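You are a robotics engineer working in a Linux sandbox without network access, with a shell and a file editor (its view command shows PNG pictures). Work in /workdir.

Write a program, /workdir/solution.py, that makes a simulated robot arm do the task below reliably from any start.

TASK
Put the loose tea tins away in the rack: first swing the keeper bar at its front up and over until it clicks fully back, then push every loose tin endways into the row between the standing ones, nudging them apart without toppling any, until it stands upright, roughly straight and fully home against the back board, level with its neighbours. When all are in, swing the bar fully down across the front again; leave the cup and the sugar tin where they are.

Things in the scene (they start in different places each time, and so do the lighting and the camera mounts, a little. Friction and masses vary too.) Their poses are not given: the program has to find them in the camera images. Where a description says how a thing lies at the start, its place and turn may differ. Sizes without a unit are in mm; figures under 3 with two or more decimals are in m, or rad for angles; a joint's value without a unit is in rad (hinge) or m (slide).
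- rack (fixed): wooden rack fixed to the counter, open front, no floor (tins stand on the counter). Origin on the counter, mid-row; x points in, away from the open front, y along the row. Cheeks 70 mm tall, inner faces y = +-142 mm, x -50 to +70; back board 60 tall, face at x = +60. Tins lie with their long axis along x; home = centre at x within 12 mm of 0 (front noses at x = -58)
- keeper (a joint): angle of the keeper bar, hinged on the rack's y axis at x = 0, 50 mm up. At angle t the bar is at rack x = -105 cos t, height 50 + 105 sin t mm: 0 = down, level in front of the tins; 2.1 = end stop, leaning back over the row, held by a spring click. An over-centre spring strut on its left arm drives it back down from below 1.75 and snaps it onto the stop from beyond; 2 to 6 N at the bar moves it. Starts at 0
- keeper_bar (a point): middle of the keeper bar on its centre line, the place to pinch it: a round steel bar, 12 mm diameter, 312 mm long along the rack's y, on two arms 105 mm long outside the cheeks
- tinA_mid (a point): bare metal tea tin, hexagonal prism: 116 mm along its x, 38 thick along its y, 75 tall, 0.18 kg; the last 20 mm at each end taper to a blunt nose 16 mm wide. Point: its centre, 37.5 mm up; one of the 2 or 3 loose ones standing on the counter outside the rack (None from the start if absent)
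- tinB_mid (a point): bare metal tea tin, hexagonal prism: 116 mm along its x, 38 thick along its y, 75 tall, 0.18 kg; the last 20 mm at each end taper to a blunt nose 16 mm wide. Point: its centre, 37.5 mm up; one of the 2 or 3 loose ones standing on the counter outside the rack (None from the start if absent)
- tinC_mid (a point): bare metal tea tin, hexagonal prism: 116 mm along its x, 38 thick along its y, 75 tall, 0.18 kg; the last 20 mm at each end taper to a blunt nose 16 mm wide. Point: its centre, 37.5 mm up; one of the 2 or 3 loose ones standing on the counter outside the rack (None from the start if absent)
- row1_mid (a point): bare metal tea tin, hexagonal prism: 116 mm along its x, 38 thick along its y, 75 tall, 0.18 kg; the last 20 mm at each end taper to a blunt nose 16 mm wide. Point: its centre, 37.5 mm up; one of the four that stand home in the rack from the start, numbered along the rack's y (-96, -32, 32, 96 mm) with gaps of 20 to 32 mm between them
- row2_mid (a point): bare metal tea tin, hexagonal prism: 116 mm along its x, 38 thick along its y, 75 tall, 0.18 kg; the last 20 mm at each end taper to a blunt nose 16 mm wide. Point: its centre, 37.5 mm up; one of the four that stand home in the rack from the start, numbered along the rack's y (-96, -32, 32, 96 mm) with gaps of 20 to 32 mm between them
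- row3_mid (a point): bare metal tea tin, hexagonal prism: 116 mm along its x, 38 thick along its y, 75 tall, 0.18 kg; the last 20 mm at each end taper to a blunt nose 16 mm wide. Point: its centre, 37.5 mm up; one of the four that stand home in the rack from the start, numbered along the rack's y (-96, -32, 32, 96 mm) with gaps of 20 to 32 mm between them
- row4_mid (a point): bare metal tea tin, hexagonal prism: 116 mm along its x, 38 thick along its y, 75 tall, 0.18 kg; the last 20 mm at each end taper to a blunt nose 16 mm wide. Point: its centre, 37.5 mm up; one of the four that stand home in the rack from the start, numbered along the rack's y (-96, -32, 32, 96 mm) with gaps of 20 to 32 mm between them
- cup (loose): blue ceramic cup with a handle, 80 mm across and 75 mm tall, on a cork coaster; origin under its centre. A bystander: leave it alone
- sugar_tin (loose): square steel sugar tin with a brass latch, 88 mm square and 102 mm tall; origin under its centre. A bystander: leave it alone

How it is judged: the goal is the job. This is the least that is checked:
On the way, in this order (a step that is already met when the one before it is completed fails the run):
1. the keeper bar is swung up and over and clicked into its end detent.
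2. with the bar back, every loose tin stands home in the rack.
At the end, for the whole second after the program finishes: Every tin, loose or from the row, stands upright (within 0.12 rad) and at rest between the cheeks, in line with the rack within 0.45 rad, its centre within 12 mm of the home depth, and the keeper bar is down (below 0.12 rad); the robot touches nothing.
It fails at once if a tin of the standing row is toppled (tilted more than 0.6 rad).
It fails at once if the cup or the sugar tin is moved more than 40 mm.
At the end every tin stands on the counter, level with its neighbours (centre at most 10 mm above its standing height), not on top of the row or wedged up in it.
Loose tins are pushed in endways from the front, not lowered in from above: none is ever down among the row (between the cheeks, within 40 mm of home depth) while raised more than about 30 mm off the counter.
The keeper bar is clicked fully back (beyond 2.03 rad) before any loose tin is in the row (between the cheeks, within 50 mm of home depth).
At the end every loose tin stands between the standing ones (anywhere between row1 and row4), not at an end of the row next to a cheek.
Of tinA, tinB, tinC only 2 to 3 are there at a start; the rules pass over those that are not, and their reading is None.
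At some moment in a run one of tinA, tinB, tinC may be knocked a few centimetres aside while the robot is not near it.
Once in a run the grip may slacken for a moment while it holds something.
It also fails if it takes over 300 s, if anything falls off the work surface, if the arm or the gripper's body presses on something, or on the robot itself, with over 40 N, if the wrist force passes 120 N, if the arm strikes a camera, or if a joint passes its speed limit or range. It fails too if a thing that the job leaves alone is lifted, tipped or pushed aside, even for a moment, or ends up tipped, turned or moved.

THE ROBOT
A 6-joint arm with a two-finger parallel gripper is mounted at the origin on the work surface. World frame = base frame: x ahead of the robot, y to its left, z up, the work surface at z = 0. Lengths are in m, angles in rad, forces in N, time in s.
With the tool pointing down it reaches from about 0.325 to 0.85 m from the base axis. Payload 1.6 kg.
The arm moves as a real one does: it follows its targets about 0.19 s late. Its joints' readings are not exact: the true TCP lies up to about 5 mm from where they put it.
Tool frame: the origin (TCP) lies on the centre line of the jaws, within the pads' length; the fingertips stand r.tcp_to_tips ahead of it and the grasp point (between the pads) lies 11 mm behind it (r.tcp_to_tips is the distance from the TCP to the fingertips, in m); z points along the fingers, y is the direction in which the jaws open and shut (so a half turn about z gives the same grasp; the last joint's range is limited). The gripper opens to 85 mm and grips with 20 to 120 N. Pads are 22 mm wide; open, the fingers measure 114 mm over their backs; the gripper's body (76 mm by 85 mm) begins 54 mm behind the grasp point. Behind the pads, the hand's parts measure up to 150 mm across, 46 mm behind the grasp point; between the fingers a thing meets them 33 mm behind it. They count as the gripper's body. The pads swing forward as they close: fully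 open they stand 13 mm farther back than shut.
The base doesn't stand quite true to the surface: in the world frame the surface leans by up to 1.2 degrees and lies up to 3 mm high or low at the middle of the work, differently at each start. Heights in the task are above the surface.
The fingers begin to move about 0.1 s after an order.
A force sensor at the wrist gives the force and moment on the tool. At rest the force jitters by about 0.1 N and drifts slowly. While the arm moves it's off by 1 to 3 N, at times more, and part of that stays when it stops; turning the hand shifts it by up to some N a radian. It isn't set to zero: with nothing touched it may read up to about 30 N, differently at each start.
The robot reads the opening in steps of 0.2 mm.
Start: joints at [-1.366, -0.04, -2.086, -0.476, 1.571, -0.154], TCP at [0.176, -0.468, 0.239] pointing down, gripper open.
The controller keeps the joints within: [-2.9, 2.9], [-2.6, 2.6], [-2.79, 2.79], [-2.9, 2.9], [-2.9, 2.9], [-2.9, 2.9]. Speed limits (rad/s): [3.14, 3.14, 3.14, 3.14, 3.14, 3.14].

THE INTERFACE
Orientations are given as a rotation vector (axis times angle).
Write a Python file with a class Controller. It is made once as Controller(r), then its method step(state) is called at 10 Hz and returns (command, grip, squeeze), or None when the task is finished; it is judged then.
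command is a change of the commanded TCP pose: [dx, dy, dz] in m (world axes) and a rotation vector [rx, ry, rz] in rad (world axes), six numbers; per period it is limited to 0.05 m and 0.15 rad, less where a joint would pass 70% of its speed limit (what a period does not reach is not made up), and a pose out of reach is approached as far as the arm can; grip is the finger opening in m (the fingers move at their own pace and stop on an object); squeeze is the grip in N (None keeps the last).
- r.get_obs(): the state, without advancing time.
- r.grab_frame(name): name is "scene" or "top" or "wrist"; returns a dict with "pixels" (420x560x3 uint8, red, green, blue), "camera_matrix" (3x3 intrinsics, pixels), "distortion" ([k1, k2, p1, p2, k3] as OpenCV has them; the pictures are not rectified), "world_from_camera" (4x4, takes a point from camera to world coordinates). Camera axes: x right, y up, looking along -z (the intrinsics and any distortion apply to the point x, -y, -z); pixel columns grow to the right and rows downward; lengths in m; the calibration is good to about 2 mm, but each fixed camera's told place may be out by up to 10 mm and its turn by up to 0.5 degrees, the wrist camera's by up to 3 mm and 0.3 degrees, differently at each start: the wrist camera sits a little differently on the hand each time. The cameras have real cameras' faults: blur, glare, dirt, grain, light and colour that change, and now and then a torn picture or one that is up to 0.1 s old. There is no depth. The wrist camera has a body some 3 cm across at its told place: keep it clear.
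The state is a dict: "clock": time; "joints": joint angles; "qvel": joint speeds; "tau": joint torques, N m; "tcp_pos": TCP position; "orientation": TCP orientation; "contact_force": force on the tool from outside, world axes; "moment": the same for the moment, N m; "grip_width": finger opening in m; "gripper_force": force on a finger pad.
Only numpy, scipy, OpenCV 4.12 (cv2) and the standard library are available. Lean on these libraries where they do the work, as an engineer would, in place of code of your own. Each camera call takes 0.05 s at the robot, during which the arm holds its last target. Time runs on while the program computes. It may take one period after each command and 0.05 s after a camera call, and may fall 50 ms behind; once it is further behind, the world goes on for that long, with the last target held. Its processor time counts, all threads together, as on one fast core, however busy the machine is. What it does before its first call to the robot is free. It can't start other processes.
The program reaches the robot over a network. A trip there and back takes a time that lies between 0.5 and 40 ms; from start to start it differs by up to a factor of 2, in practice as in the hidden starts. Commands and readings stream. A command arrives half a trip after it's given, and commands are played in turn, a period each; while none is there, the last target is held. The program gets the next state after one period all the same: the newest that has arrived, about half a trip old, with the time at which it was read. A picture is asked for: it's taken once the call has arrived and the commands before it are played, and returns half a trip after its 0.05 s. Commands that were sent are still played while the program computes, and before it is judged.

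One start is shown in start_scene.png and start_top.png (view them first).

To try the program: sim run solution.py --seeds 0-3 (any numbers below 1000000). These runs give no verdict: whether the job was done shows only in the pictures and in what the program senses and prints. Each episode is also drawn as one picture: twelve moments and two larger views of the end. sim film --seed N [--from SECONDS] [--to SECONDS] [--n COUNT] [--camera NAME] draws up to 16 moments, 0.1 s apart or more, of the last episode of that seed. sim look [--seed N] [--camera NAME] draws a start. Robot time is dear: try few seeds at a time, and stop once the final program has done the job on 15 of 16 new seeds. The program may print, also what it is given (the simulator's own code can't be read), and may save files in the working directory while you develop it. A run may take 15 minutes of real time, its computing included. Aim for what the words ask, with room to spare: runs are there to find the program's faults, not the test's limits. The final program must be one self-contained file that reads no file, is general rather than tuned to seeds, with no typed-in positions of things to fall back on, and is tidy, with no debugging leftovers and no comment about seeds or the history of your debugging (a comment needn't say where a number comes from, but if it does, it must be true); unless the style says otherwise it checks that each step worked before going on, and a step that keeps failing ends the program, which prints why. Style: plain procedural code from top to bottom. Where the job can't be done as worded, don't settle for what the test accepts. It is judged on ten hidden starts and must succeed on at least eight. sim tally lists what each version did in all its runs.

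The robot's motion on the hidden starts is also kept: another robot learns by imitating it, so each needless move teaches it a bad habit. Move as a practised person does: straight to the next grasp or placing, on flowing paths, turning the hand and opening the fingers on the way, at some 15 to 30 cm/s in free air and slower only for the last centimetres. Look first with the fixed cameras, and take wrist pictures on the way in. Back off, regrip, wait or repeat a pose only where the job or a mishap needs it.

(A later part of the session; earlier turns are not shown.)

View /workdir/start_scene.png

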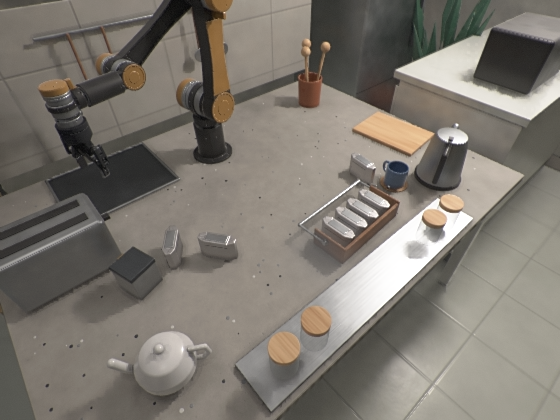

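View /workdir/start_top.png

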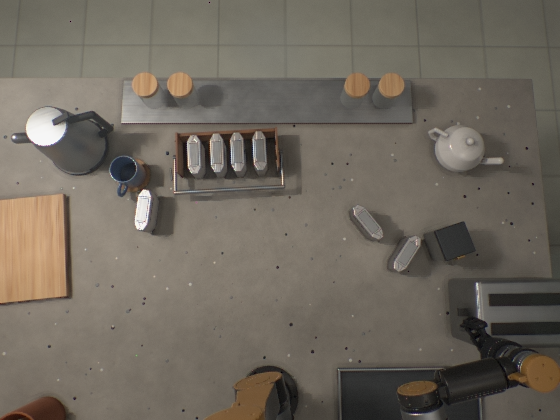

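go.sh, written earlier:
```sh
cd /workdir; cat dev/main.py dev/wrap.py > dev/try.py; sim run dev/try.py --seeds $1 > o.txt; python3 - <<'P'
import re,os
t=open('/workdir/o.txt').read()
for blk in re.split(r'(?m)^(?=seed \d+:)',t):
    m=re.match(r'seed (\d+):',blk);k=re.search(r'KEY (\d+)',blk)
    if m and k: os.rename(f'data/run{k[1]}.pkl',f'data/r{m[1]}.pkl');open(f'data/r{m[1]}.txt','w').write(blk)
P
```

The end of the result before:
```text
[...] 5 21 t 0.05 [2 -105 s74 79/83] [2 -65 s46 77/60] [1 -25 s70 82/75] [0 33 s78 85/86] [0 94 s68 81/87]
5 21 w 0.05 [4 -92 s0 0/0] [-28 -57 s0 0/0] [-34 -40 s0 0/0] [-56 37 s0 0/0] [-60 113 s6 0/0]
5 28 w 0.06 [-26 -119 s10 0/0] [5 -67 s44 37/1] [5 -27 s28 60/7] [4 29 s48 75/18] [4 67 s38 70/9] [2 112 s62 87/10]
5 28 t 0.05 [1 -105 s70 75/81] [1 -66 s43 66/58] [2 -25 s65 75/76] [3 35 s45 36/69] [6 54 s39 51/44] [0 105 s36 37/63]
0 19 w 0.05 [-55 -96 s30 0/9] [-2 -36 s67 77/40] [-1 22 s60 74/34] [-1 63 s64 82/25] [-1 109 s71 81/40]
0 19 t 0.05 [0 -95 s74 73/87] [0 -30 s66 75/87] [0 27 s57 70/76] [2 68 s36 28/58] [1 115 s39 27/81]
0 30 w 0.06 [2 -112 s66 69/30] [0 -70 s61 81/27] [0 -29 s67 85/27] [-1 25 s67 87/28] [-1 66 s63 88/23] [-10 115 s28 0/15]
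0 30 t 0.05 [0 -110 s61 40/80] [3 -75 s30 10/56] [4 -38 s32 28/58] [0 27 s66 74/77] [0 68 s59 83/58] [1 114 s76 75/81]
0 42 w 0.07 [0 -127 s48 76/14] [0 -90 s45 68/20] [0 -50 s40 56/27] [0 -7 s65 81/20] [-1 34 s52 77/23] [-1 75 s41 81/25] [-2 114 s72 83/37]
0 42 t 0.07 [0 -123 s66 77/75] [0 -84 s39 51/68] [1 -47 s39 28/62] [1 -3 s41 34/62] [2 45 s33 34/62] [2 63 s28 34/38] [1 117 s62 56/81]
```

```bash
cd /workdir/dev; python3 - <<'E'
s=open('main.py').read()
def between(a,b,new):
    global s
    i=s.index(a);j=s.index(b,i);s=s[:i]+new+s[j:]
def rep(a,b):
    global s
    assert a in s,a
    s=s.replace(a,b)
rep(",\n                           dbg=[],  #DBG\n                           )",")")
between('def update_row','# ------','''def update_row(world, frame):
    """Measure those tins of the row that show an end in a top or wrist picture."""
    rack, reaches = (world.rack_from_top, (2, 1.5)) if frame["camera"] == "top" else (world.rack, (4, 2, 2))
    got = []  #DBG
    for i, tin in enumerate(world.row):
        window = np.r_[to_world(rack, [-0.028, tin[1], 0]), rack[3]]
        lid = find_lids(frame, window, (0.034, 0.015), np.arange(-6, 7) * 0.06, 0.002)[0]
        pose = fit_tin(frame, lid, 0, reaches)[0]
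        got.append('-')  #DBG
        if lid[4] > 0.3 and max(likeness(frame, pose)) > 0.5:
            world.row[i] = np.r_[to_local(rack, pose)[:2], 0, pose[3] - rack[3]]
            got[-1] = '[%.0f %.0f %.2f]' % (*world.row[i][:2] * 1e3, world.row[i][3])  #DBG
    print('  row', frame["camera"], *got)  #DBG


def standing_out(world):
    """The index of the tin that stands farthest out of the row, or None if all are home."""
    index = int(np.argmin([tin[0] for tin in world.row]))
    return index if world.row[index][0] < -0.007 else None


def check_row(arm, world):
    """Look at the row past the hand with two cameras; returns the index of a tin that stands out, or None."""
    for camera in ("wrist", "top"):
        update_row(world, picture(arm, camera))
    return standing_out(world)


''')
rep('''def update_loose(arm, world, held=None):''','''def update_loose(world, frame, held=None):''')
rep('''    frame = picture(arm, "top")
    shift = np.r_''','''    shift = np.r_''')
rep("for tin in others]\n","for tin in others + [in_rack(world, t) for t in world.row]]\n")
rep('''def grasp_room(''','''def line_up(world, entry):
    """The hand pose with a held tin's nose just short of the row, and of any tin knocked out of it."""
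    out = standing_out(world)
    return hand_for_tin(world, LINE_UP_X + (0 if out is None else world.row[out][0]), entry, 0.006)


def grasp_room(''')
rep("end = hand_for_tin(world, LINE_UP_X, entry)","end = line_up(world, entry)")
rep('''    line_up = hand_for_tin(world, LINE_UP_X, entry, 0.006)
''','''    start = line_up(world, entry)
''')
rep("way_to_row(world, arm.pose, line_up)","way_to_row(world, arm.pose, start)")
rep('''    speeds = np.interp(way_along(path[::-1])[::-1], [0.07, 0.13], [SLOW, 0.25])''','''    speeds = np.interp(way_along(path[::-1])[::-1] - distance_to(start, path[-1]), [-0.015, 0.045], [SLOW, 0.25])''')
rep("        update_loose(arm, world, seen)\n","        frame = picture(arm, \"top\")\n        update_loose(world, frame, seen)\n        update_row(world, frame)\n")
rep("update_loose(arm, world, hand_over(arm.pose, GRIP_BACK, 0))",'update_loose(world, picture(arm, "top"), hand_over(arm.pose, GRIP_BACK, 0))')
rep("yield from glide(arm, hand_for_tin(world, LINE_UP_X, y, 0.004), SLOW)","yield from glide(arm, line_up(world, y), SLOW)")
rep('''    x, y = world.row[index][:2]
''','''    x, y, _, slant = world.row[index]
    y -= TIN_HALF * np.sin(slant)
''')
rep("place(x - 0.015, GATE_Z), FAST, 0.008)","place(x - 0.015, TRAVEL_Z - 0.01), FAST, 0.012)")
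between('def hand_at_bar','def bar_angle','''def hand_at_bar(rack, angle, above=0.0, along=0.0):
    place = [-BAR_ARM * np.cos(angle), along, HINGE_Z + BAR_ARM * np.sin(angle) - BAR_DEPTH + above]
    return np.r_[to_world(rack, place), rack[3] - np.pi / 2]


''')
rep("def swing_bar(arm, world, start, stop):","def swing_bar(arm, world, start, stop, along):")
rep('''    if (yield from descend(arm, hand_at_bar(world.rack, start))) and (yield from pinch(arm, BAR_WIDTH, BAR_SQUEEZE)):''','''    if ((yield from descend(arm, hand_at_bar(world.rack, start, 0, along)))
            and (yield from pinch(arm, BAR_WIDTH, BAR_SQUEEZE))):''')
rep("rolled = 0.4 * BAR_WIDTH * np.clip(angle - start, 0, 1.1)","rolled = BAR_WIDTH / 2 * np.clip(angle - start - 0.45, 0, 0.7)")
rep("angle, rolled))","angle, rolled, along))")
rep("GIVE = 0.9e-5 ","GIVE = 1.4e-5 ")
rep("def move_keeper(arm, world, start, stop):","def move_keeper(arm, world, start, stop, along=0.0):")
rep("swing_bar(arm, world, start, stop)\n","swing_bar(arm, world, start, stop, along)\n")
rep("hand_over(world.rack, -BAR_ARM * np.cos(start), TRAVEL_Z, -np.pi / 2), FAST, 0.008)","hand_at_bar(world.rack, start, 0.12 if start == 0 else 0.045, along), FAST, 0.008)")
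between('def close_keeper','def fetch','')
between('def settle_row','class Controller','''def level_row(arm, world, index):
    """Push a tin home, look at the row, and push any other that stands out."""
    for _ in range(4):
        yield from push_home(arm, world, index)
        update_row(world, picture(arm, "wrist"))
        index = standing_out(world)
        if index is None:
            yield from rise(arm, world, 0.02)
            return
        print("A tin stands out of the row; pushing it home.")
    raise Failure("a tin cannot be pushed home")


def look_again(arm, world):
    """After a mishap: from above the rack's front, see afresh where the tins stand."""
    yield from rise(arm, world, 0.01)
    yield from glide(arm, hand_over(world.rack, -0.080, TRAVEL_Z), FAST)
    yield from wait(arm, 3)
    update_row(world, picture(arm, "wrist"))
    update_loose(world, picture(arm, "top"))


def put_tins_away(arm, world):
    update_loose(world, picture(arm, "top"))
    mishaps = 0
    while world.loose:
        index, pose = choose_tin(arm, world)
        del world.loose[index]
        if (yield from fetch(arm, world, pose)):
            gap, index, entry, final = plan_slot(world, pose, len(world.loose))
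            print('slot', gap, index, round(entry, 4), round(final, 4))  #DBG
            if (yield from carry_in(arm, world, entry, final)):
                add_to_row(world, gap, index, final)
                yield from level_row(arm, world, index)
                continue
        mishaps += 1
        if mishaps > 4:
            raise Failure("a tin cannot be brought to the row")
        yield from look_again(arm, world)
    if len(world.row) < 6:
        raise Failure("fewer than two loose tins were found")


def close_keeper(arm, world):
    """Swing the bar down, checking before and after that no tin has been knocked out of the row."""
    for _ in range(4):
        arm.grip = BAR_OPENING
        yield from glide(arm, hand_at_bar(world.rack, BAR_STOP, 0.045), FAST, 0.008)
        out = check_row(arm, world)
        if out is None:
            yield from move_keeper(arm, world, BAR_STOP, 0.0)
            yield from glide(arm, hand_at_bar(world.rack, 0.0, 0.09), FAST)
            yield from wait(arm, 2)
            out = check_row(arm, world)
            if out is None:
                return
            # Take the bar up again, at a place clear of that tin's nose.
            along = world.row[out][1] - np.copysign(0.07, world.row[out][1])
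            yield from glide(arm, hand_at_bar(world.rack, 0.0, 0.08, along), FAST, 0.008)
            yield from move_keeper(arm, world, 0.0, BAR_STOP, along)
            yield from rise(arm, world, 0.015)
        print("A tin has been knocked out of the row; pushing it home.")
        yield from level_row(arm, world, out)
    raise Failure("the row does not stay level")


def do_job(arm):
    world = survey(arm)
    arm.world = world  #DBG
    yield from open_keeper(arm, world)
    yield from put_tins_away(arm, world)
    yield from close_keeper(arm, world)
    print("Done: put away", len(world.row) - 4, "tins.")


''')
open('main.py','w').write(s)
E
sed -i "s/'push_home','fetch'/'push_home','fetch'/; s/('open_keeper','close_keeper','carry','push_home','fetch')/('push_home','open_keeper','close_keeper','carry','fetch')/" dips.py
cat > ends.py <<'E'
import sys,re,cv2,numpy as np
t=open('/workdir/o.txt').read();o=[]
for s,p in re.findall(r'seed (\d+) drawn, picture: (\S+)',t):
    im=cv2.imread(p)[675:];top=im[:,600:]
    o.append(np.hstack([cv2.resize(im[:,:600],(400,300)),cv2.resize(top[70:370,60:560],(500,300))]));cv2.putText(o[-1],s,(300,30),0,1,(0,0,255),2)
if len(o)%2:o.append(o[0]*0)
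cv2.imwrite('/workdir/m.png',np.vstack([np.hstack(o[i:i+2]) for i in range(0,len(o),2)]))
E
bash go.sh 7,2,8,15 ; grep -v 'option\|hidden set() new set\|tin fit\|KEY\|printed' ../o.txt; python3 dips.py 7 2 8 15; python3 ends.py
```

View /workdir/m.png

```text
seed 7: ran (78.95 s, 0.78 s of it while the program computed)
  peaks (forces smoothed over 0.04 s; joint_speed as a share of its limit): {'wrist_N': 43.56, 'joint_speed': 0.4}
    3.0 row fit [ 0.6471  0.0111 -0.002  -0.0749] 0.8913043478260869
    3.3 row fit [ 0.6462  0.0107  0.     -0.075 ] 0.7677725118483413
    7.7 swing 2.0859216880095537 give [-0.0012  0.      0.0017] touch -0.0011227627433948613
    11.6   row top [-0 -95 0.01] [0 -33 0.01] [-0 31 0.01] [-0 97 0.01]
    11.9 slot 1 2 -0.0012 -0.0012
    17.6 push 0.0026 [-7.7227  0.2713  4.2562]
    18.4   row wrist [1 -96 -0.02] [1 -44 0.07] [1 -4 0.00] [1 37 -0.05] [1 98 0.03]
    21.6   row top [-0 -95 0.01] [1 -44 0.07] [1 -2 0.02] [0 39 -0.04] [0 98 0.01]
    21.8 slot 0 1 -0.0716 -0.079
    27.9 push 0.0031 [-14.9552  -0.3091   8.2629]
    28.7   row wrist [3 -117 0.20] [2 -74 0.07] [2 -32 -0.04] [2 8 0.00] [1 46 -0.01] -
    32.0   row top [1 -117 0.20] [1 -73 0.09] [0 -32 -0.00] [1 6 -0.01] [-0 45 -0.02] [-0 97 0.01]
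    32.3 slot 2 5 0.0715 0.079
    40.2 push 0.0017 [-8.3114 -0.7462  4.8097]
    41.0   row wrist - - [1 -45 0.04] - [0 30 -0.00] [0 73 -0.03] [-0 116 -0.14]
    42.7   row wrist [2 -120 0.08] [2 -80 0.04] [2 -44 0.01] [1 -3 0.06] - - -
    42.7   row top [1 -121 0.10] [2 -81 0.07] [2 -43 0.07] [-64 3 -0.23] - - [0 117 -0.13]
    42.7 A tin has been knocked out of the row; pushing it home.
    48.4 push 0.003 [-14.6099   0.7126   8.4789]
    49.2   row wrist - [2 -82 0.07] - - [1 33 0.07] [-19 71 0.06] [1 117 -0.14]
    49.2 A tin stands out of the row; pushing it home.
    51.6 push 0.0015 [-8.8524  0.1543  4.6409]
    52.4   row wrist - - - - - [0 71 0.08] [-0 117 -0.13]
    54.1   row wrist [2 -120 0.08] [2 -80 0.04] [2 -44 0.00] [2 -3 0.06] - - -
    54.1   row top [1 -121 0.10] [2 -81 0.07] [1 -43 0.07] [-63 2 -0.22] - - [0 118 -0.12]
    54.1 A tin has been knocked out of the row; pushing it home.
    60.1 push 0.0066 [-16.419   -0.1583  10.7803]
    60.9   row wrist - [2 -82 0.05] - [1 -6 0.05] [1 33 0.07] [1 72 0.07] [1 117 -0.13]
    62.6   row wrist [2 -120 0.08] [2 -80 0.04] [2 -44 0.01] [2 -3 0.05] - - -
    62.6   row top [1 -121 0.10] [2 -81 0.07] [4 -25 -0.37] [-63 1 -0.19] - - [0 118 -0.12]
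    62.6 A tin has been knocked out of the row; pushing it home.
    68.4 push 0.006 [-10.8311   0.1825   5.965 ]
    69.2   row wrist - [1 -82 0.06] - [1 -5 0.07] [1 33 0.07] [1 72 0.07] [1 118 -0.13]
    70.9   row wrist [2 -120 0.08] [2 -80 0.05] - [2 -3 0.06] - - -
    70.9   row top [1 -121 0.10] [2 -81 0.07] [4 -24 -0.37] [-63 1 -0.19] - - [0 118 -0.12]
    70.9 A tin has been knocked out of the row; pushing it home.
    76.8 push 0.006 [-10.5465  -0.1818   6.5494]
    77.6   row wrist - [2 -82 0.05] - [1 -5 0.07] [1 33 0.07] [1 72 0.07] [1 118 -0.13]
    77.6 Stopped: the row does not stay level
seed 2: ran (56.07 s, 0.74 s of it while the program computed)
  peaks (forces smoothed over 0.04 s; joint_speed as a share of its limit): {'wrist_N': 40.79, 'joint_speed': 0.4}
    3.2 row fit [ 0.6582 -0.0033 -0.0059 -0.1125] 0.9858490566037735
    3.5 row fit [ 0.658  -0.0036 -0.005  -0.1123] 0.9622641509433962
    7.9 swing 2.0891647194959493 give [0.0002 0.     0.0009] touch 0.0001756115397057514
    8.2 loose 3 hidden {2} new set()
    11.0 loose 2 hidden {1} new set()
    11.0   row top [0 -96 0.00] [-1 -33 -0.00] [0 32 -0.00] [-0 97 -0.01]
    11.3 slot 1 2 -0.0004 -0.0004
    17.8 push 0.0026 [-7.7824  0.0038  4.443 ]
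    18.6   row wrist [-1 -101 -0.00] [0 -45 0.03] [0 -5 -0.00] [-0 36 -0.08] [-1 94 0.01]
    21.6   row top [0 -96 0.00] [1 -42 0.05] [2 -1 -0.02] [1 41 -0.08] [-0 97 -0.00]
    21.9 slot 2 4 0.0714 0.079
    27.6 push 0.0013 [-16.8799  -1.2021  12.7068]
    28.5   row wrist - [-1 -50 0.00] [-1 -12 0.00] [-1 26 0.00] [-1 68 -0.09] [-1 111 -0.18]
    32.0   row top [0 -96 -0.00] [0 -45 0.01] [2 -6 -0.00] [1 31 -0.01] [1 74 -0.09] [0 116 -0.17]
    32.2 slot 0 1 -0.0711 -0.079
    38.9 push 0.0038 [-10.8504   0.4418   5.9186]
    39.7   row wrist [1 -123 0.13] [2 -81 0.03] [1 -40 -0.07] [1 -1 -0.06] [1 39 -0.04] - -
    41.4   row wrist [1 -118 0.13] [1 -76 0.03] [1 -35 -0.07] - - - -
    41.4   row top [2 -120 0.12] [1 -78 0.04] [3 -36 -0.06] [-63 -16 0.04] - [0 79 -0.05] [0 119 -0.09]
    41.4 A tin has been knocked out of the row; pushing it home.
    47.4 push 0.0072 [-9.6705  0.0221  6.3286]
    48.2   row wrist [1 -124 0.12] [1 -82 0.03] [0 -41 -0.05] [0 -2 -0.07] - [-0 76 -0.05] [-1 117 -0.07]
    49.9   row wrist [1 -118 0.13] [1 -76 0.02] [1 -36 -0.05] - - - -
    49.9   row top [2 -120 0.13] [2 -78 0.04] [3 -35 -0.05] - - [-0 80 -0.03] [0 119 -0.10]
    53.7 swing 0.025800752948721882 give [0.001  0.     0.0001] touch 0.0
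    54.6   row wrist - [2 -78 0.03] [2 -38 -0.05] - - - -
    54.6   row top [1 -120 0.12] [1 -78 0.04] [2 -37 -0.04] - - [1 78 -0.07] [0 119 -0.11]
    54.6 Done: put away 3 tins.
seed 8: ran (47.83 s, 0.69 s of it while the program computed)
  peaks (forces smoothed over 0.04 s; joint_speed as a share of its limit): {'wrist_N': 48.93, 'joint_speed': 0.4}
    2.6 row fit [ 0.5497 -0.0335 -0.0066  0.0647] 0.9891304347826086
    2.9 row fit [ 0.5489 -0.034  -0.005   0.0623] 0.9402173913043478
    7.5 swing 2.0947723816273482 give [-0.0014  0.      0.0023] touch -0.0012081855947900695
    11.0   row top [-1 -96 0.00] [-1 -31 0.00] [-0 31 0.00] [-0 97 0.01]
    11.3 slot 1 2 -0.0004 -0.0004
    17.6 push 0.0025 [-10.0109  -0.0248   5.687 ]
    18.4   row wrist [-1 -100 -0.02] [-0 -42 0.07] [1 -0 0.02] [1 40 -0.06] [-1 98 0.01]
    21.5 KNOCK 0.07644652288670276
    21.5   row top [-1 -96 0.00] [1 -41 0.07] [1 1 0.01] [1 42 -0.05] [-0 97 0.01]
    21.8 slot 0 1 -0.0705 -0.0787
    27.5 push 0.0029 [-8.0508  0.3571  4.0808]
    28.3   row wrist [1 -119 0.16] [1 -75 0.07] - [2 5 0.01] [1 47 0.04] -
    30.7   row top [1 -117 0.15] [0 -75 0.07] [0 -33 -0.01] [1 3 -0.00] [1 44 -0.01] [-0 97 0.01]
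    31.0 slot 2 5 0.0706 0.079
    31.0 HIGH carry True
    39.1 push 0.0017 [-7.1312 -0.2937  3.7879]
    40.0   row wrist - - [-1 -43 0.02] [-1 -6 -0.03] [-1 32 -0.05] [0 75 -0.01] [-0 118 -0.12]
    41.6   row wrist [-2 -118 0.11] [-0 -76 0.03] [2 -37 0.02] [1 2 0.02] - - -
    41.6   row top [0 -119 0.11] [0 -77 0.05] [1 -37 0.02] - - [2 88 -0.24] [0 120 -0.10]
    45.4 swing 0.024497338281540937 give [0.0003 0.     0.0003] touch 0.0
    46.3   row wrist - [2 -78 0.03] [3 -37 0.00] - - - -
    46.3   row top [1 -119 0.11] [1 -77 0.05] [2 -37 0.01] - [2 37 0.04] [1 77 -0.02] [1 120 -0.11]
    46.3 Done: put away 3 tins.
seed 15: ran (47.75 s, 0.8 s of it while the program computed)
  peaks (forces smoothed over 0.04 s; joint_speed as a share of its limit): {'wrist_N': 48.74, 'joint_speed': 0.41}
    2.9 row fit [ 0.5645 -0.0261 -0.0067 -0.1215] 1.0
    3.1 row fit [ 0.564  -0.0263 -0.0055 -0.1223] 0.9587155963302753
    7.5 swing 2.0896387027416576 give [-0.0036  0.      0.0017] touch -0.0035394094748110263
    10.9   row top [0 -99 0.00] [-0 -30 0.00] [-0 34 -0.00] [0 94 -0.01]
    11.2 slot 1 2 0.0022 0.0022
    17.6 push 0.0022 [-9.7809 -0.174   5.0934]
    18.4   row wrist [1 -99 -0.02] [1 -40 0.06] [2 3 -0.02] [1 43 -0.03] [0 97 0.00]
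    21.9   row top [0 -99 0.00] [1 -40 0.08] [1 1 0.00] [1 42 -0.05] [0 94 -0.00]
    22.2 slot 2 4 0.0693 0.079
    28.5 push 0.001 [-17.3517  -1.469   13.8588]
    29.3   row wrist - [0 -47 0.01] [0 -9 0.01] [0 31 0.03] [0 74 -0.06] [0 117 -0.20]
    32.1   row top [0 -98 -0.00] [0 -46 0.04] [1 -6 0.03] [1 31 0.03] [1 73 -0.07] [1 116 -0.19]
    32.4 slot 0 1 -0.0733 -0.079
    39.2 push 0.0034 [-10.9896   0.6477   6.0857]
    40.0   row wrist [3 -118 0.08] [3 -76 0.03] [3 -35 -0.00] [3 3 -0.02] [3 44 0.03] [2 81 -0.03] -
    41.6   row wrist [4 -117 0.09] [5 -76 0.02] [4 -37 -0.04] - - - -
    41.6   row top [2 -120 0.10] [2 -78 0.03] [1 -38 -0.04] - - [1 76 -0.04] [1 118 -0.13]
    45.4 swing 0.007745227132693699 give [0.0009 0.     0.    ] touch 0.0
    46.3   row wrist - [6 -79 0.03] [5 -39 -0.02] - - - -
    46.3   row top [2 -120 0.10] [1 -78 0.03] [2 -38 -0.02] - - [1 76 -0.04] [1 118 -0.13]
    46.3 Done: put away 3 tins.
seed 2 drawn, picture: /workdir/pics/film_37_2.png
seed 7 drawn, picture: /workdir/pics/film_37_7.png
seed 8 drawn, picture: /workdir/pics/film_37_8.png
seed 15 drawn, picture: /workdir/pics/film_37_15.png
4 run
7 {'open_keeper': 43, 'fetch': 2, 'carry': 13, 'push_home': 31, 'close_keeper': 1, 'other': 0} [(7.3, 'ove_keeper/swing_bar', [(23, 11.2), (10, 11.7), (10, 11.7), (27, 11.2), (27, 11.2), (0, 20.6), (0, 35.5), (0, 40.1)])]
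2 {'open_keeper': 40, 'fetch': 2, 'carry': 15, 'push_home': 41, 'close_keeper': 19, 'other': 0} [(6.5, 'ove_keeper/swing_bar', [(28, 11.2), (6, 11.9), (5, 11.9), (27, 11.2), (26, 11.2), (26, 11.2), (26, 11.2), (26, 11.2)]), (6.6, 'ove_keeper/swing_bar', [(6, 11.9), (5, 11.9), (27, 11.2), (26, 11.2), (26, 11.2), (26, 11.2), (26, 11.2), (25, 11.2)])]
8 {'open_keeper': 50, 'fetch': 2, 'carry': 9, 'push_home': 29, 'close_keeper': 12, 'other': 0} [(13.8, 't_tins_away/carry_in', [(46, 37.4), (30, 37.6), (30, 37.6), (52, 37.4), (52, 37.4), (52, 37.4), (52, 37.4), (52, 37.4)])]
15 {'open_keeper': 49, 'fetch': 3, 'carry': 17, 'push_home': 39, 'close_keeper': 15, 'other': 0} []
```

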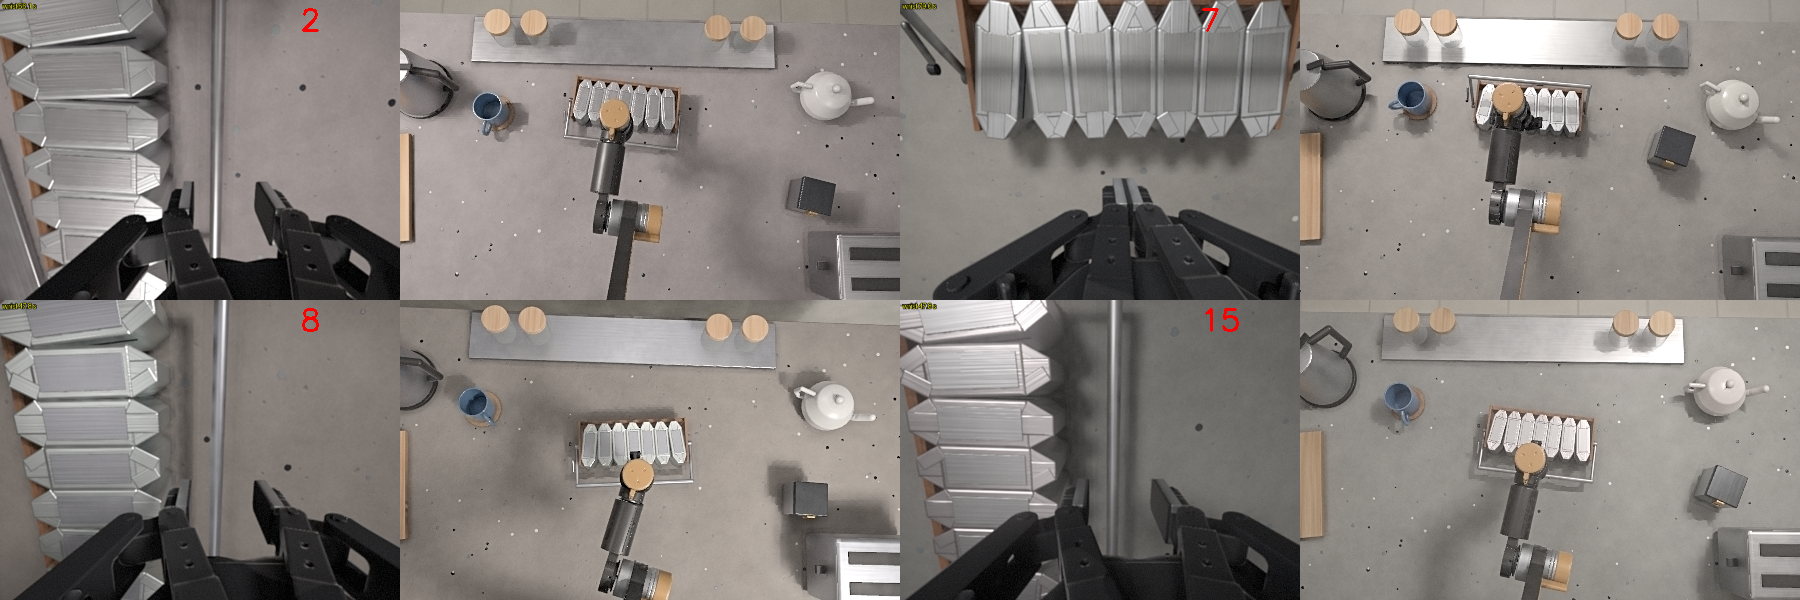

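```bash
cd /workdir/dev; python3 - <<'E'
s=open('main.py').read()
def between(a,b,new):
    global s
    i=s.index(a);j=s.index(b,i);s=s[:i]+new+s[j:]
def rep(a,b):
    global s
    assert a in s,a
    s=s.replace(a,b)
rep('''        frame["clear"][PALM_ROW:] = 0
    return frame
''','''        frame["clear"][PALM_ROW:] = 0
    elif camera == "top":
        hand = measured_pose(arm)
        wrist = hand[:3] + [0, 0, WRIST_HEIGHT]
        inward = np.r_[-hand[:2], 0] / np.linalg.norm(hand[:2])
        balls = [(to_world(hand, [0.067, 0, 0.135]), 0.03)]
        balls += [(to_world(hand, [0, side, 0.06]), 0.035) for side in (-0.04, 0.04)]
        balls += [(hand[:3] + [0, 0, z], 0.05) for z in np.linspace(0.05, WRIST_HEIGHT, 8)]
        balls += [(wrist + d * inward, 0.05) for d in np.linspace(0, 0.2, 8)]
        for centre, radius in balls:
            size = frame["camera_matrix"][0, 0] * radius / (frame["world_from_camera"][2, 3] - centre[2])
            cv2.circle(frame["clear"], np.round(project(frame, centre)).astype(int).tolist(), round(size), 0, -1)
    return frame
''')
rep("WRIST_TURN = 2.7 ","WRIST_HEIGHT = 0.32                     # the top of the wrist above the TCP\nWRIST_TURN = 2.7 ")
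rep('''        if lid[4] > 0.3 and max(likeness(frame, pose)) > 0.5:
''','''        x, y, _ = to_local(rack, pose)
        if lid[4] > 0.22 and x > -0.060 and max(likeness(frame, pose)) > (0.5 if x > STANDS_OUT else 0.6):
''')
rep("np.r_[to_local(rack, pose)[:2], 0, pose[3] - rack[3]]","np.array([x, y, 0, pose[3] - rack[3]])")
rep("[0] < -0.007 else None","[0] < STANDS_OUT else None")
rep("RELEASE_X = ","STANDS_OUT = -0.007                     # a tin whose centre is short of this is not home\nRELEASE_X = ")
rep("if distance < 0.10 and","if distance < 0.13 and")
rep("0.07 if misses else 0.03","0.08 if misses else 0.03")
rep("ahead > home - 0.0035","ahead > home - 0.0045");rep("place(home - 0.003)","place(home - 0.004)")
rep('''        yield from glide(arm, hand_at_bar(world.rack, BAR_STOP, 0.045), FAST, 0.008)
        out = check_row(arm, world)
''','''        above = hand_at_bar(world.rack, BAR_STOP, 0.045)
        # Early in its turn the hand's camera has the whole row in view.
        while measured_pose(arm)[3] > world.rack[3] - 0.3:
            yield from steer(arm, above, FAST)
        update_row(world, picture(arm, "wrist"))
        if standing_out(world) is None:
            yield from glide(arm, above, FAST, 0.008)
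        out = check_row(arm, world)
''')
rep('''            yield from glide(arm, hand_at_bar(world.rack, 0.0, 0.09), FAST)
''','''            yield from glide(arm, hand_at_bar(world.rack, 0.0, 0.07), FAST, 0.035)
            yield from glide(arm, hand_over(world.rack, -0.185, GATE_Z + 0.02, -np.pi / 2), FAST)
''')
open('main.py','w').write(s)
E
cat > t5.py <<'E'
import pickle,sys,time,main
from main import *
ims=[]
for s in sys.argv[1:]:
    f=open(f'/workdir/data/r{s}.pkl','rb');k=0;prev=None
    while True:
        try: (st,q,g,nm),fr,w=pickle.load(f)
        except EOFError: break
        for t,n,F in fr:
            if n=='scene' or t<39 or t>56: continue
            arm=SimpleNamespace(robot=SimpleNamespace(grab_frame=lambda n:F),state=st,pose=q)
            P=picture(arm,n);print(s,round(t),end='');update_row(pickle.loads(prev),P)
            if n=='top' and k<2:
                k+=1;im=F['pixels'].copy();im[cv2.Canny(np.uint8(P['clear']*255),1,2)>0]=(255,0,0);ims.append(cv2.resize(im[90:300,170:390],None,fx=2,fy=2))
        prev=pickle.dumps(w)
ims+=[ims[0]*0]*(8-len(ims))
cv2.imwrite('../m.png',np.vstack([np.hstack(ims[:4]),np.hstack(ims[4:8])])[:,:,::-1])
E
python3 t5.py 7 2 8 15; grep -A12 'KNOCK' ../data/r8.txt | grep -v row; for s in 2 8 15; do python3 lg.py $s 4.2 6.9 | awk '{printf "%s/%s/%s ", $9,$12,$14}'; echo; done
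```

View /workdir/m.png

```text
7 41  row wrist - - [1 -45 0.04] [0 -9 0.00] [0 30 -0.00] [0 73 -0.03] [-0 116 -0.14]
7 43  row wrist [2 -120 0.08] [2 -80 0.04] [2 -44 0.01] [1 -3 0.06] - - -
7 43  row top [1 -121 0.10] [2 -81 0.07] - - - - -
7 49  row wrist - [2 -82 0.07] [1 -46 0.01] [1 -8 0.02] [1 33 0.07] [-19 71 0.06] [1 117 -0.14]
7 52  row wrist - - [1 -45 0.04] [0 -8 0.01] - [0 71 0.08] [-0 117 -0.13]
7 54  row wrist [2 -120 0.08] [2 -80 0.04] [2 -44 0.00] [2 -3 0.06] - - -
7 54  row top [1 -121 0.10] [2 -81 0.07] - - - - -
2 40  row wrist [1 -123 0.13] [2 -81 0.03] [1 -40 -0.07] [1 -1 -0.06] [1 39 -0.04] - -
2 41  row wrist [1 -118 0.13] [1 -76 0.03] [1 -35 -0.07] - - - -
2 41  row top [2 -120 0.13] - - - - - [0 119 -0.09]
2 48  row wrist [1 -124 0.12] [1 -82 0.03] [0 -41 -0.05] [0 -2 -0.07] - [-0 76 -0.05] [-1 117 -0.07]
2 50  row wrist [1 -118 0.13] [1 -76 0.02] [1 -36 -0.05] - - - -
2 50  row top [2 -120 0.13] - - - - - [0 119 -0.10]
2 55  row wrist - [2 -78 0.03] [2 -38 -0.05] - - - -
2 55  row top [1 -120 0.12] [1 -78 0.05] [2 -37 -0.06] - - [1 79 -0.06] [0 119 -0.10]
8 40  row wrist - - [-1 -43 0.02] [-1 -6 -0.03] [-1 32 -0.05] [0 75 -0.01] [-0 118 -0.12]
8 42  row wrist [-2 -118 0.11] [-0 -76 0.03] [2 -37 0.02] [1 2 0.02] - - -
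8 42  row top [0 -119 0.11] [0 -77 0.05] - - - - [1 119 -0.11]
8 46  row wrist - [2 -78 0.03] [3 -37 0.00] - - - -
8 46  row top [1 -119 0.11] [1 -77 0.04] [2 -37 -0.00] [4 14 -0.34] [3 37 0.05] [2 77 -0.03] [1 120 -0.11]
15 40  row wrist [3 -118 0.08] [3 -76 0.03] [3 -35 -0.00] [3 3 -0.02] [3 44 0.03] [2 81 -0.03] -
15 42  row wrist [4 -117 0.09] [5 -76 0.02] [4 -37 -0.04] - - - -
15 42  row top [1 -120 0.09] - - - - - [1 118 -0.13]
15 46  row wrist - [6 -79 0.03] [5 -39 -0.02] - - - -
15 46  row top [2 -120 0.10] [1 -78 0.03] [1 -37 -0.05] - - [0 75 -0.03] [1 118 -0.13]
    21.5 KNOCK 0.07644652288670276
    21.5 loose 1 hidden set() new set()
    21.8 slot 0 1 -0.0705 -0.0787
    25.0 loose 1 hidden set() new set()
    27.5 push 0.0029 [-8.0508  0.3571  4.0808]
    28.3    option 0 [ 0.6014 -0.2705 -0.0058  0.0512] room 0.020 None 1.57
    28.3    option 0 [ 0.6014 -0.2705 -0.0058 -3.0904] room 0.020 None 2.53
    29.4 tin fit [ 0.6031 -0.27   -0.0041  0.0372] 0.8709617853164673 0.9456521739130435
    29.7 tin fit [ 0.6032 -0.2698 -0.0053  0.0468] 0.8474682569503784 0.9021739130434783
    30.7 loose 0 hidden set() new set()
-2.7/0.7/0.2 -2.4/-0.6/-0.3 -2.1/-0.4/0.1 -1.9/0.2/-0.5 -1.8/-0.0/-0.1 -1.7/0.1/-0.1 -1.7/6.7/-1.2 -1.7/6.3/-1.2 -1.7/6.7/-1.0 -1.7/12.8/-4.4 -1.8/14.4/-7.0 -1.8/12.5/-7.8 -1.9/13.6/-9.8 -2.0/11.6/-11.0 -2.0/8.3/-10.1 -2.1/3.7/-8.3 -2.2/-5.9/-5.0 -2.2/-18.1/1.4 -2.3/-27.8/9.4 -2.3/-35.9/17.2 -2.3/-33.8/20.1 -2.3/-23.3/12.8 -2.3/-12.7/7.0 -2.3/-8.9/3.1 -2.3/-7.3/-1.4 -2.3/-2.1/-8.7 -2.2/-4.1/-5.5 
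-2.8/-0.3/-0.4 -2.3/0.1/-0.3 -2.3/-27.6/28.8 -2.3/-26.3/26.2 -2.2/-19.5/17.4 -2.2/3.0/-5.5 -2.2/4.2/-5.2 -2.2/3.3/-6.1 -2.1/1.3/-5.6 -2.1/-1.7/-5.2 -2.1/-5.8/-4.0 -2.1/-11.8/-1.3 -2.1/-17.9/2.4 -2.1/-26.4/7.8 -2.1/-36.0/16.5 -2.1/-42.9/25.1 -2.2/-38.1/25.5 -2.1/-26.4/17.2 -2.1/-15.2/6.4 -2.1/-7.8/-0.8 -2.0/-7.6/-1.2 -2.0/-12.7/5.4 -2.1/-19.5/14.6 -2.0/-12.6/7.9 -2.0/-12.1/11.3 -1.9/-10.7/13.9 -1.8/-7.5/6.4 
-1.0/0.0/-0.4 -1.0/0.1/-0.4 -0.9/0.2/0.2 -1.0/-30.7/23.9 -1.1/-34.9/34.5 -1.1/-21.9/16.7 -1.1/1.3/-5.2 -1.1/-0.0/-5.5 -1.2/-4.9/-4.2 -1.3/-9.0/-3.2 -1.3/-11.8/-2.4 -1.4/-15.2/-0.2 -1.5/-19.3/2.4 -1.6/-24.9/5.9 -1.6/-30.6/9.8 -1.7/-34.2/15.9 -1.7/-33.3/17.6 -1.7/-26.3/14.2 -1.8/-17.8/7.9 -1.8/-12.7/3.9 -1.8/-12.3/4.4 -1.8/-14.3/8.3 -1.8/-8.1/1.9 -1.8/-6.6/-0.7 -1.7/-8.0/4.0 -1.6/-7.2/7.0 -1.5/-6.2/7.5
```

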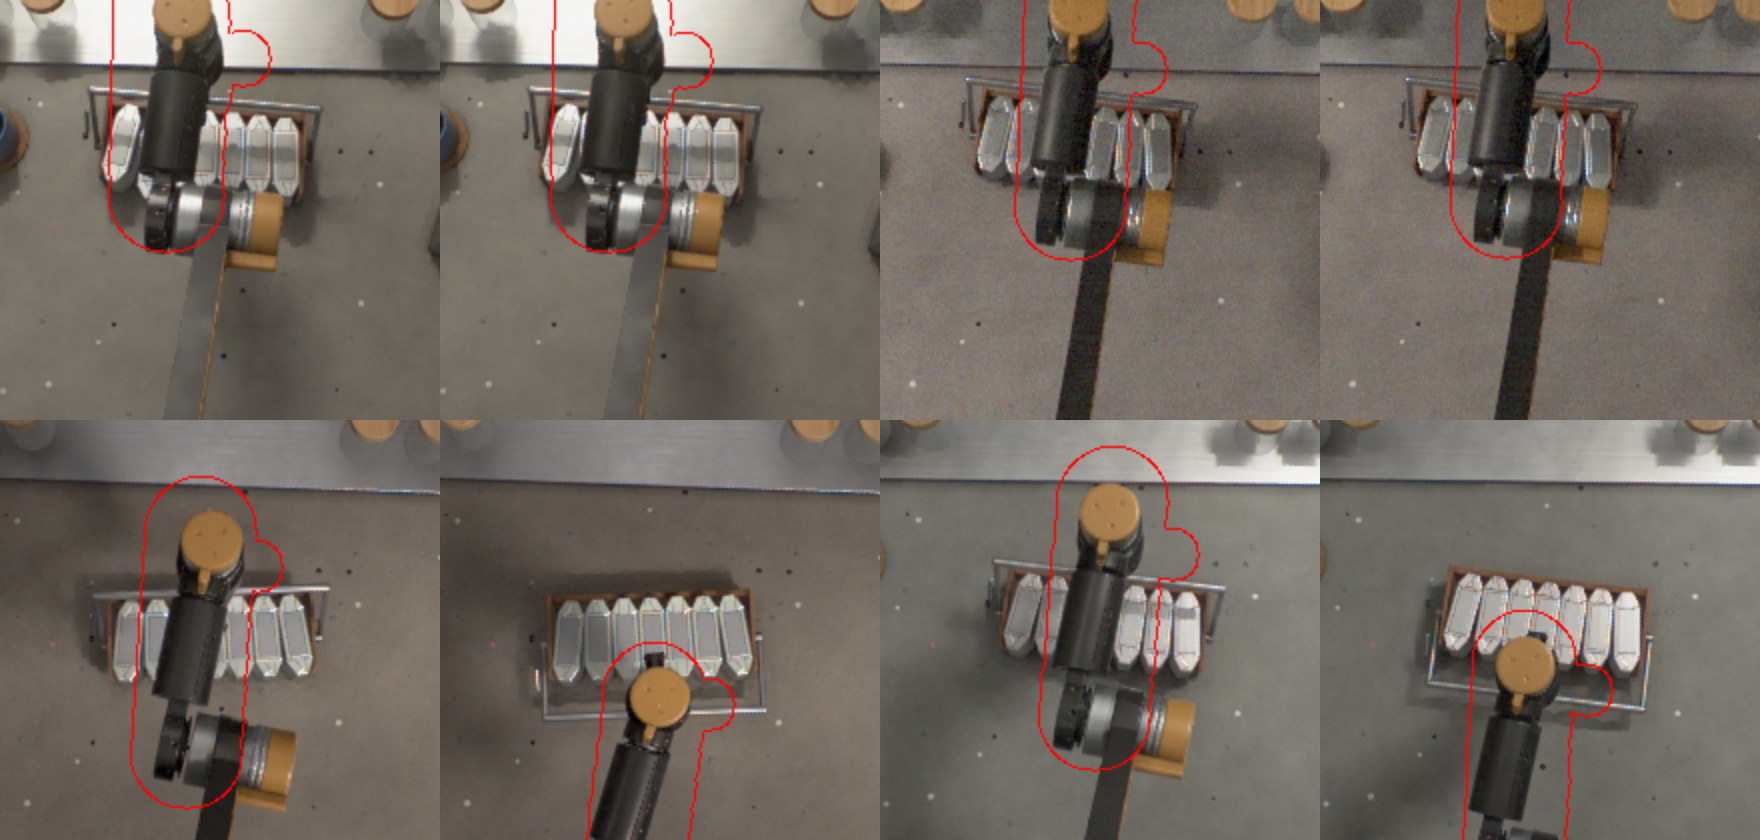

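```bash
cd /workdir/dev; python3 - <<'E'
s=open('main.py').read()
def between(a,b,new):
    global s
    i=s.index(a);j=s.index(b,i);s=s[:i]+new+s[j:]
def rep(a,b):
    global s
    assert a in s,a
    s=s.replace(a,b)
between('    elif camera == "top":','    return frame','')
between('WRIST_HEIGHT = ','WRIST_TURN','')
rep('''        if lid[4] > 0.22 and x > -0.060 and max(likeness(frame, pose)) > (0.5 if x > STANDS_OUT else 0.6):
''','''        ends = likeness(frame, pose)
        # From above, a part of the arm can pass for one end of a tin that stands out, but not for both.
        sure = min(ends) if from_top and x < STANDS_OUT else max(ends)
        if lid[4] > 0.22 and sure > 0.5:
''')
rep('''    rack, reaches = (world.rack_from_top, (2, 1.5)) if frame["camera"] == "top" else''','''    from_top = frame["camera"] == "top"
    rack, reaches = (world.rack_from_top, (2, 1.5)) if from_top else''')
rep("[-0.028, tin[1], 0]","[-0.034, tin[1], 0]");rep("(0.034, 0.015)","(0.040, 0.015)")
between('def check_row','# -----','''def check_row(arm, world, camera):
    """The index of a tin that stands out of the row in two pictures running, or None."""
    for _ in range(2):
        update_row(world, picture(arm, camera))
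        if standing_out(world) is None:
            break
    return standing_out(world)


''')
rep('''        update_row(world, picture(arm, "wrist"))
        index = standing_out(world)
''','''        index = check_row(arm, world, "wrist")
''')
rep('''world.rack[3] - 0.3:''','''world.rack[3] - 0.45:''')
rep('''        update_row(world, picture(arm, "wrist"))
        if standing_out(world) is None:
            yield from glide(arm, above, FAST, 0.008)
        out = check_row(arm, world)
        if out is None:
''','''        out = check_row(arm, world, "wrist")
        if out is None:
            yield from glide(arm, above, FAST, 0.008)
''')
rep('out = check_row(arm, world)\n','out = check_row(arm, world, "top")\n')
rep("(0.25 * span + 0.01, 0.5 * span + 0.03)","(0.04, 0.25 * span + 0.01, 0.5 * span + 0.03)")
between('BAR_PRELOAD','GRIP_BACK','')
rep(" @ outward - BAR_PRELOAD"," @ outward")
rep('''            # While it is lifted the round bar rolls on one pad, towards the fingertips.
            rolled = BAR_WIDTH / 2 * np.clip(angle - start - 0.45, 0, 0.7)
''','''            if stop > start and angle < 1.15:
                # While it is lifted, the round bar rolls along whichever pad bears more of the load.
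                rolled += BAR_WIDTH / 2 * speed * PERIOD / BAR_ARM * np.clip(strain / 8 + 1.4, -1, 1)
''')
rep("angle, speed, give = start, 0.0, np.zeros(3)","angle, speed, rolled, give = start, 0.0, 0.0, np.zeros(3)")
open('main.py','w').write(s)
E
bash go.sh 7,2,8,14 ; grep -v 'option\|hidden set() new set\|tin fit\|KEY\|printed\|row fit' ../o.txt; python3 dips.py 7 2 8 14 | cut -c1-130; python3 ends.py
```

View /workdir/m.png

```text
seed 7: ran (53.99 s, 0.76 s of it while the program computed)
  peaks (forces smoothed over 0.04 s; joint_speed as a share of its limit): {'wrist_N': 35.9, 'joint_speed': 0.39}
    7.6 swing 2.0847292292003514 give [-0.0011  0.      0.0018] touch -0.0010703443227311983
    11.5   row top [-0 -95 0.01] [0 -33 0.01] [-0 31 0.01] [0 97 0.01]
    11.8 slot 1 2 -0.0012 -0.0012
    17.5 push 0.0025 [-10.877    0.3388   5.5422]
    18.3   row wrist [1 -96 -0.01] [1 -44 0.07] [1 -4 0.00] [1 37 -0.04] [1 98 0.02]
    21.4   row top [-0 -95 0.01] [1 -44 0.07] [1 -2 0.02] [0 38 -0.04] [0 97 0.01]
    21.7 slot 0 1 -0.0715 -0.079
    27.8 push 0.003 [-8.3523 -0.388   4.3399]
    28.6   row wrist [2 -117 0.20] [2 -73 0.07] [2 -32 -0.04] [2 8 0.00] [1 46 -0.00] -
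    31.9   row top [2 -117 0.20] [1 -73 0.09] [0 -32 -0.00] [1 6 -0.01] [-0 45 -0.01] [-0 97 0.01]
    32.2 slot 2 5 0.0713 0.079
    40.1 push 0.0016 [-9.9149 -1.1959  5.3402]
    40.9   row wrist - - [0 -45 0.04] [0 -8 0.00] [0 30 -0.00] [0 73 -0.03] [-0 116 -0.14]
    41.8   row wrist [1 -121 0.07] [1 -82 0.06] [-0 -45 0.03] [-0 -6 0.04] [-0 33 0.06] [-21 71 0.06] [2 117 -0.15]
    41.8   row wrist [1 -121 0.08] [1 -81 0.06] [0 -45 0.02] - [-0 34 0.06] [-20 71 0.05] [-6 118 -0.12]
    41.8 A tin has been knocked out of the row; pushing it home.
    45.3 push 0.0015 [-11.8818   0.4272   7.798 ]
    46.1   row wrist - - [1 -45 0.04] [0 -6 0.07] - [-0 71 0.07] [-0 116 -0.14]
    47.0   row wrist [1 -121 0.08] [1 -82 0.05] - - - [-0 72 0.06] [1 117 -0.14]
    51.5 swing 0.010234536610640525 give [0.0008 0.     0.0008] touch 0.0
    52.6   row top [1 -121 0.10] [1 -81 0.07] [1 -43 0.06] [0 -4 0.06] [-0 34 0.06] [0 72 0.06] [-0 117 -0.12]
    52.6 Done: put away 3 tins.
seed 2: ran (47.78 s, 0.72 s of it while the program computed)
  peaks (forces smoothed over 0.04 s; joint_speed as a share of its limit): {'wrist_N': 45.88, 'joint_speed': 0.4}
    8.0 swing 2.087597906525888 give [0.0002 0.     0.0023] touch 0.0002570938935608247
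    8.3 loose 3 hidden {2} new set()
    11.1 loose 2 hidden {1} new set()
    11.1   row top [0 -96 -0.00] [-1 -33 -0.00] [-0 32 -0.00] [-0 97 -0.00]
    11.4 slot 1 2 -0.0003 -0.0003
    17.9 push 0.0026 [-11.0418   0.1428   5.7479]
    18.7   row wrist [-1 -101 -0.00] [0 -45 0.03] [0 -5 -0.00] [-1 36 -0.08] [0 94 0.00]
    21.8   row top [0 -97 0.00] [0 -42 0.05] [2 -1 -0.02] [1 41 -0.07] [0 97 -0.01]
    22.1 slot 2 4 0.0714 0.079
    27.8 push 0.0013 [-21.5081  -1.9881  16.8972]
    28.7   row wrist - [-1 -50 0.01] [-1 -12 0.00] [-1 27 0.00] [-1 68 -0.09] [-2 111 -0.18]
    32.1   row top [0 -97 0.00] [0 -45 0.01] [2 -6 -0.00] [1 31 -0.00] [1 74 -0.09] [0 116 -0.17]
    32.4 slot 0 1 -0.0713 -0.079
    39.1 push 0.0038 [-12.4529   0.4146   6.6408]
    39.9   row wrist [1 -123 0.13] [2 -81 0.02] [1 -40 -0.06] [1 -1 -0.06] [0 39 -0.04] - -
    40.8   row wrist [1 -121 0.13] [1 -79 0.02] [4 -38 -0.07] - - - -
    45.3 swing 0.032700402745400314 give [0.0007 0.     0.001 ] touch 0.0
    46.4   row top [2 -120 0.12] [1 -78 0.03] [2 -36 -0.06] [1 3 -0.06] [1 41 -0.07] [1 78 -0.07] [0 119 -0.10]
    46.4 Done: put away 3 tins.
seed 8: ran (47.75 s, 0.79 s of it while the program computed)
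  peaks (forces smoothed over 0.04 s; joint_speed as a share of its limit): {'wrist_N': 38.35, 'joint_speed': 0.39}
    7.3 swing 2.107180940201525 give [-0.0011  0.      0.0014] touch -0.001015474651938185
    10.8   row top [-1 -96 0.00] [-1 -32 0.00] [-0 31 0.00] [-0 97 0.01]
    11.1 slot 1 2 -0.0004 -0.0004
    17.5 push 0.0024 [-15.6346   0.3018   9.699 ]
    18.3   row wrist [-2 -100 -0.01] [-0 -42 0.07] [1 -0 0.02] [1 40 -0.06] [-1 97 0.01]
    21.4 KNOCK 0.076388300893287
    21.4   row top [-1 -96 0.00] [1 -41 0.07] [1 1 0.02] [1 42 -0.05] [-0 97 0.01]
    21.6 slot 0 1 -0.0706 -0.079
    27.4 push 0.0028 [-10.4874   0.3341   5.7823]
    28.2   row wrist [0 -118 0.16] [1 -75 0.08] [2 -35 -0.01] [2 5 0.00] [1 45 -0.02] -
    30.6   row top [1 -117 0.15] [0 -75 0.07] [-1 -33 -0.01] [1 3 -0.00] [1 44 -0.01] [0 97 0.01]
    30.9 slot 2 5 0.0705 0.079
    30.9 HIGH carry True
    39.0 push 0.0016 [-9.7361 -0.5851  5.1399]
    39.9   row wrist - - [-2 -43 0.02] [-1 -6 -0.03] [-1 34 0.01] [0 75 -0.01] [-0 118 -0.12]
    40.8   row wrist [-3 -121 0.12] [-2 -79 0.04] [0 -40 0.01] [-5 -0 0.01] [-0 37 0.00] [-2 77 -0.03] -
    45.2 swing 0.03375191072915907 give [-0.      0.      0.0012] touch 0.0
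    46.3   row top [1 -119 0.12] [1 -77 0.05] [2 -38 0.03] [2 -0 0.03] [2 37 0.04] [1 77 -0.02] [0 120 -0.11]
    46.3 Done: put away 3 tins.
seed 14: ran (41.66 s, 0.73 s of it while the program computed)
  peaks (forces smoothed over 0.04 s; joint_speed as a share of its limit): {'wrist_N': 39.72, 'joint_speed': 0.29}
    7.3 swing 2.091820244430996 give [-0.001  0.     0.002] touch -0.0010268493974334284
    10.4   row top [-0 -97 -0.01] [0 -32 -0.01] [0 33 -0.01] [-0 97 -0.01]
    10.7 slot 1 2 0.0002 0.0002
    17.1 push 0.0026 [-11.4422   0.5854   6.2157]
    17.9   row wrist [-0 -102 -0.03] [-0 -44 0.06] [0 -3 -0.01] [0 37 -0.04] [-1 94 0.01]
    20.6 No tin stands where one was expected.
    22.6   row wrist [-0 -101 0.00] [0 -43 0.05] [1 -3 -0.01] [-0 38 -0.05] [-1 94 0.00]
    22.6 loose 2 hidden set() new {0}
    25.4 No tin stands where one was expected.
    27.5   row wrist [-0 -101 0.00] [0 -43 0.05] [1 -3 -0.01] [-0 38 -0.05] [-1 94 0.00]
    27.5 loose 2 hidden set() new {0}
    30.4 No tin stands where one was expected.
    32.5   row wrist [-0 -101 0.00] [0 -43 0.05] [1 -3 -0.01] [-0 38 -0.05] [-1 94 0.00]
    32.5 loose 2 hidden set() new {0}
    35.3 No tin stands where one was expected.
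    37.4   row wrist [-0 -101 0.00] [0 -43 0.06] [1 -3 -0.01] [-0 38 -0.05] [-1 94 0.00]
    37.4 loose 2 hidden set() new {0}
    40.3 No tin stands where one was expected.
    40.3 Stopped: a tin cannot be brought to the row
seed 2 drawn, picture: /workdir/pics/film_41_2.png
seed 7 drawn, picture: /workdir/pics/film_41_7.png
seed 8 drawn, picture: /workdir/pics/film_41_8.png
seed 14 drawn, picture: /workdir/pics/film_41_14.png
4 run
7 {'open_keeper': 35, 'fetch': 2, 'carry': 13, 'push_home': 32, 'close_keeper': 17, 'other': 1} [(7.3, 'ove_keeper/swing_bar', [(2
2 {'open_keeper': 47, 'fetch': 2, 'carry': 14, 'push_home': 47, 'close_keeper': 20, 'other': 1} [(6.5, 'ove_keeper/swing_bar', [(2
8 {'open_keeper': 40, 'fetch': 2, 'carry': 8, 'push_home': 36, 'close_keeper': 13, 'other': 1} [(13.7, 't_tins_away/carry_in', [(4
14 {'open_keeper': 40, 'fetch': 2, 'carry': 11, 'push_home': 21, 'other': 2} []
```

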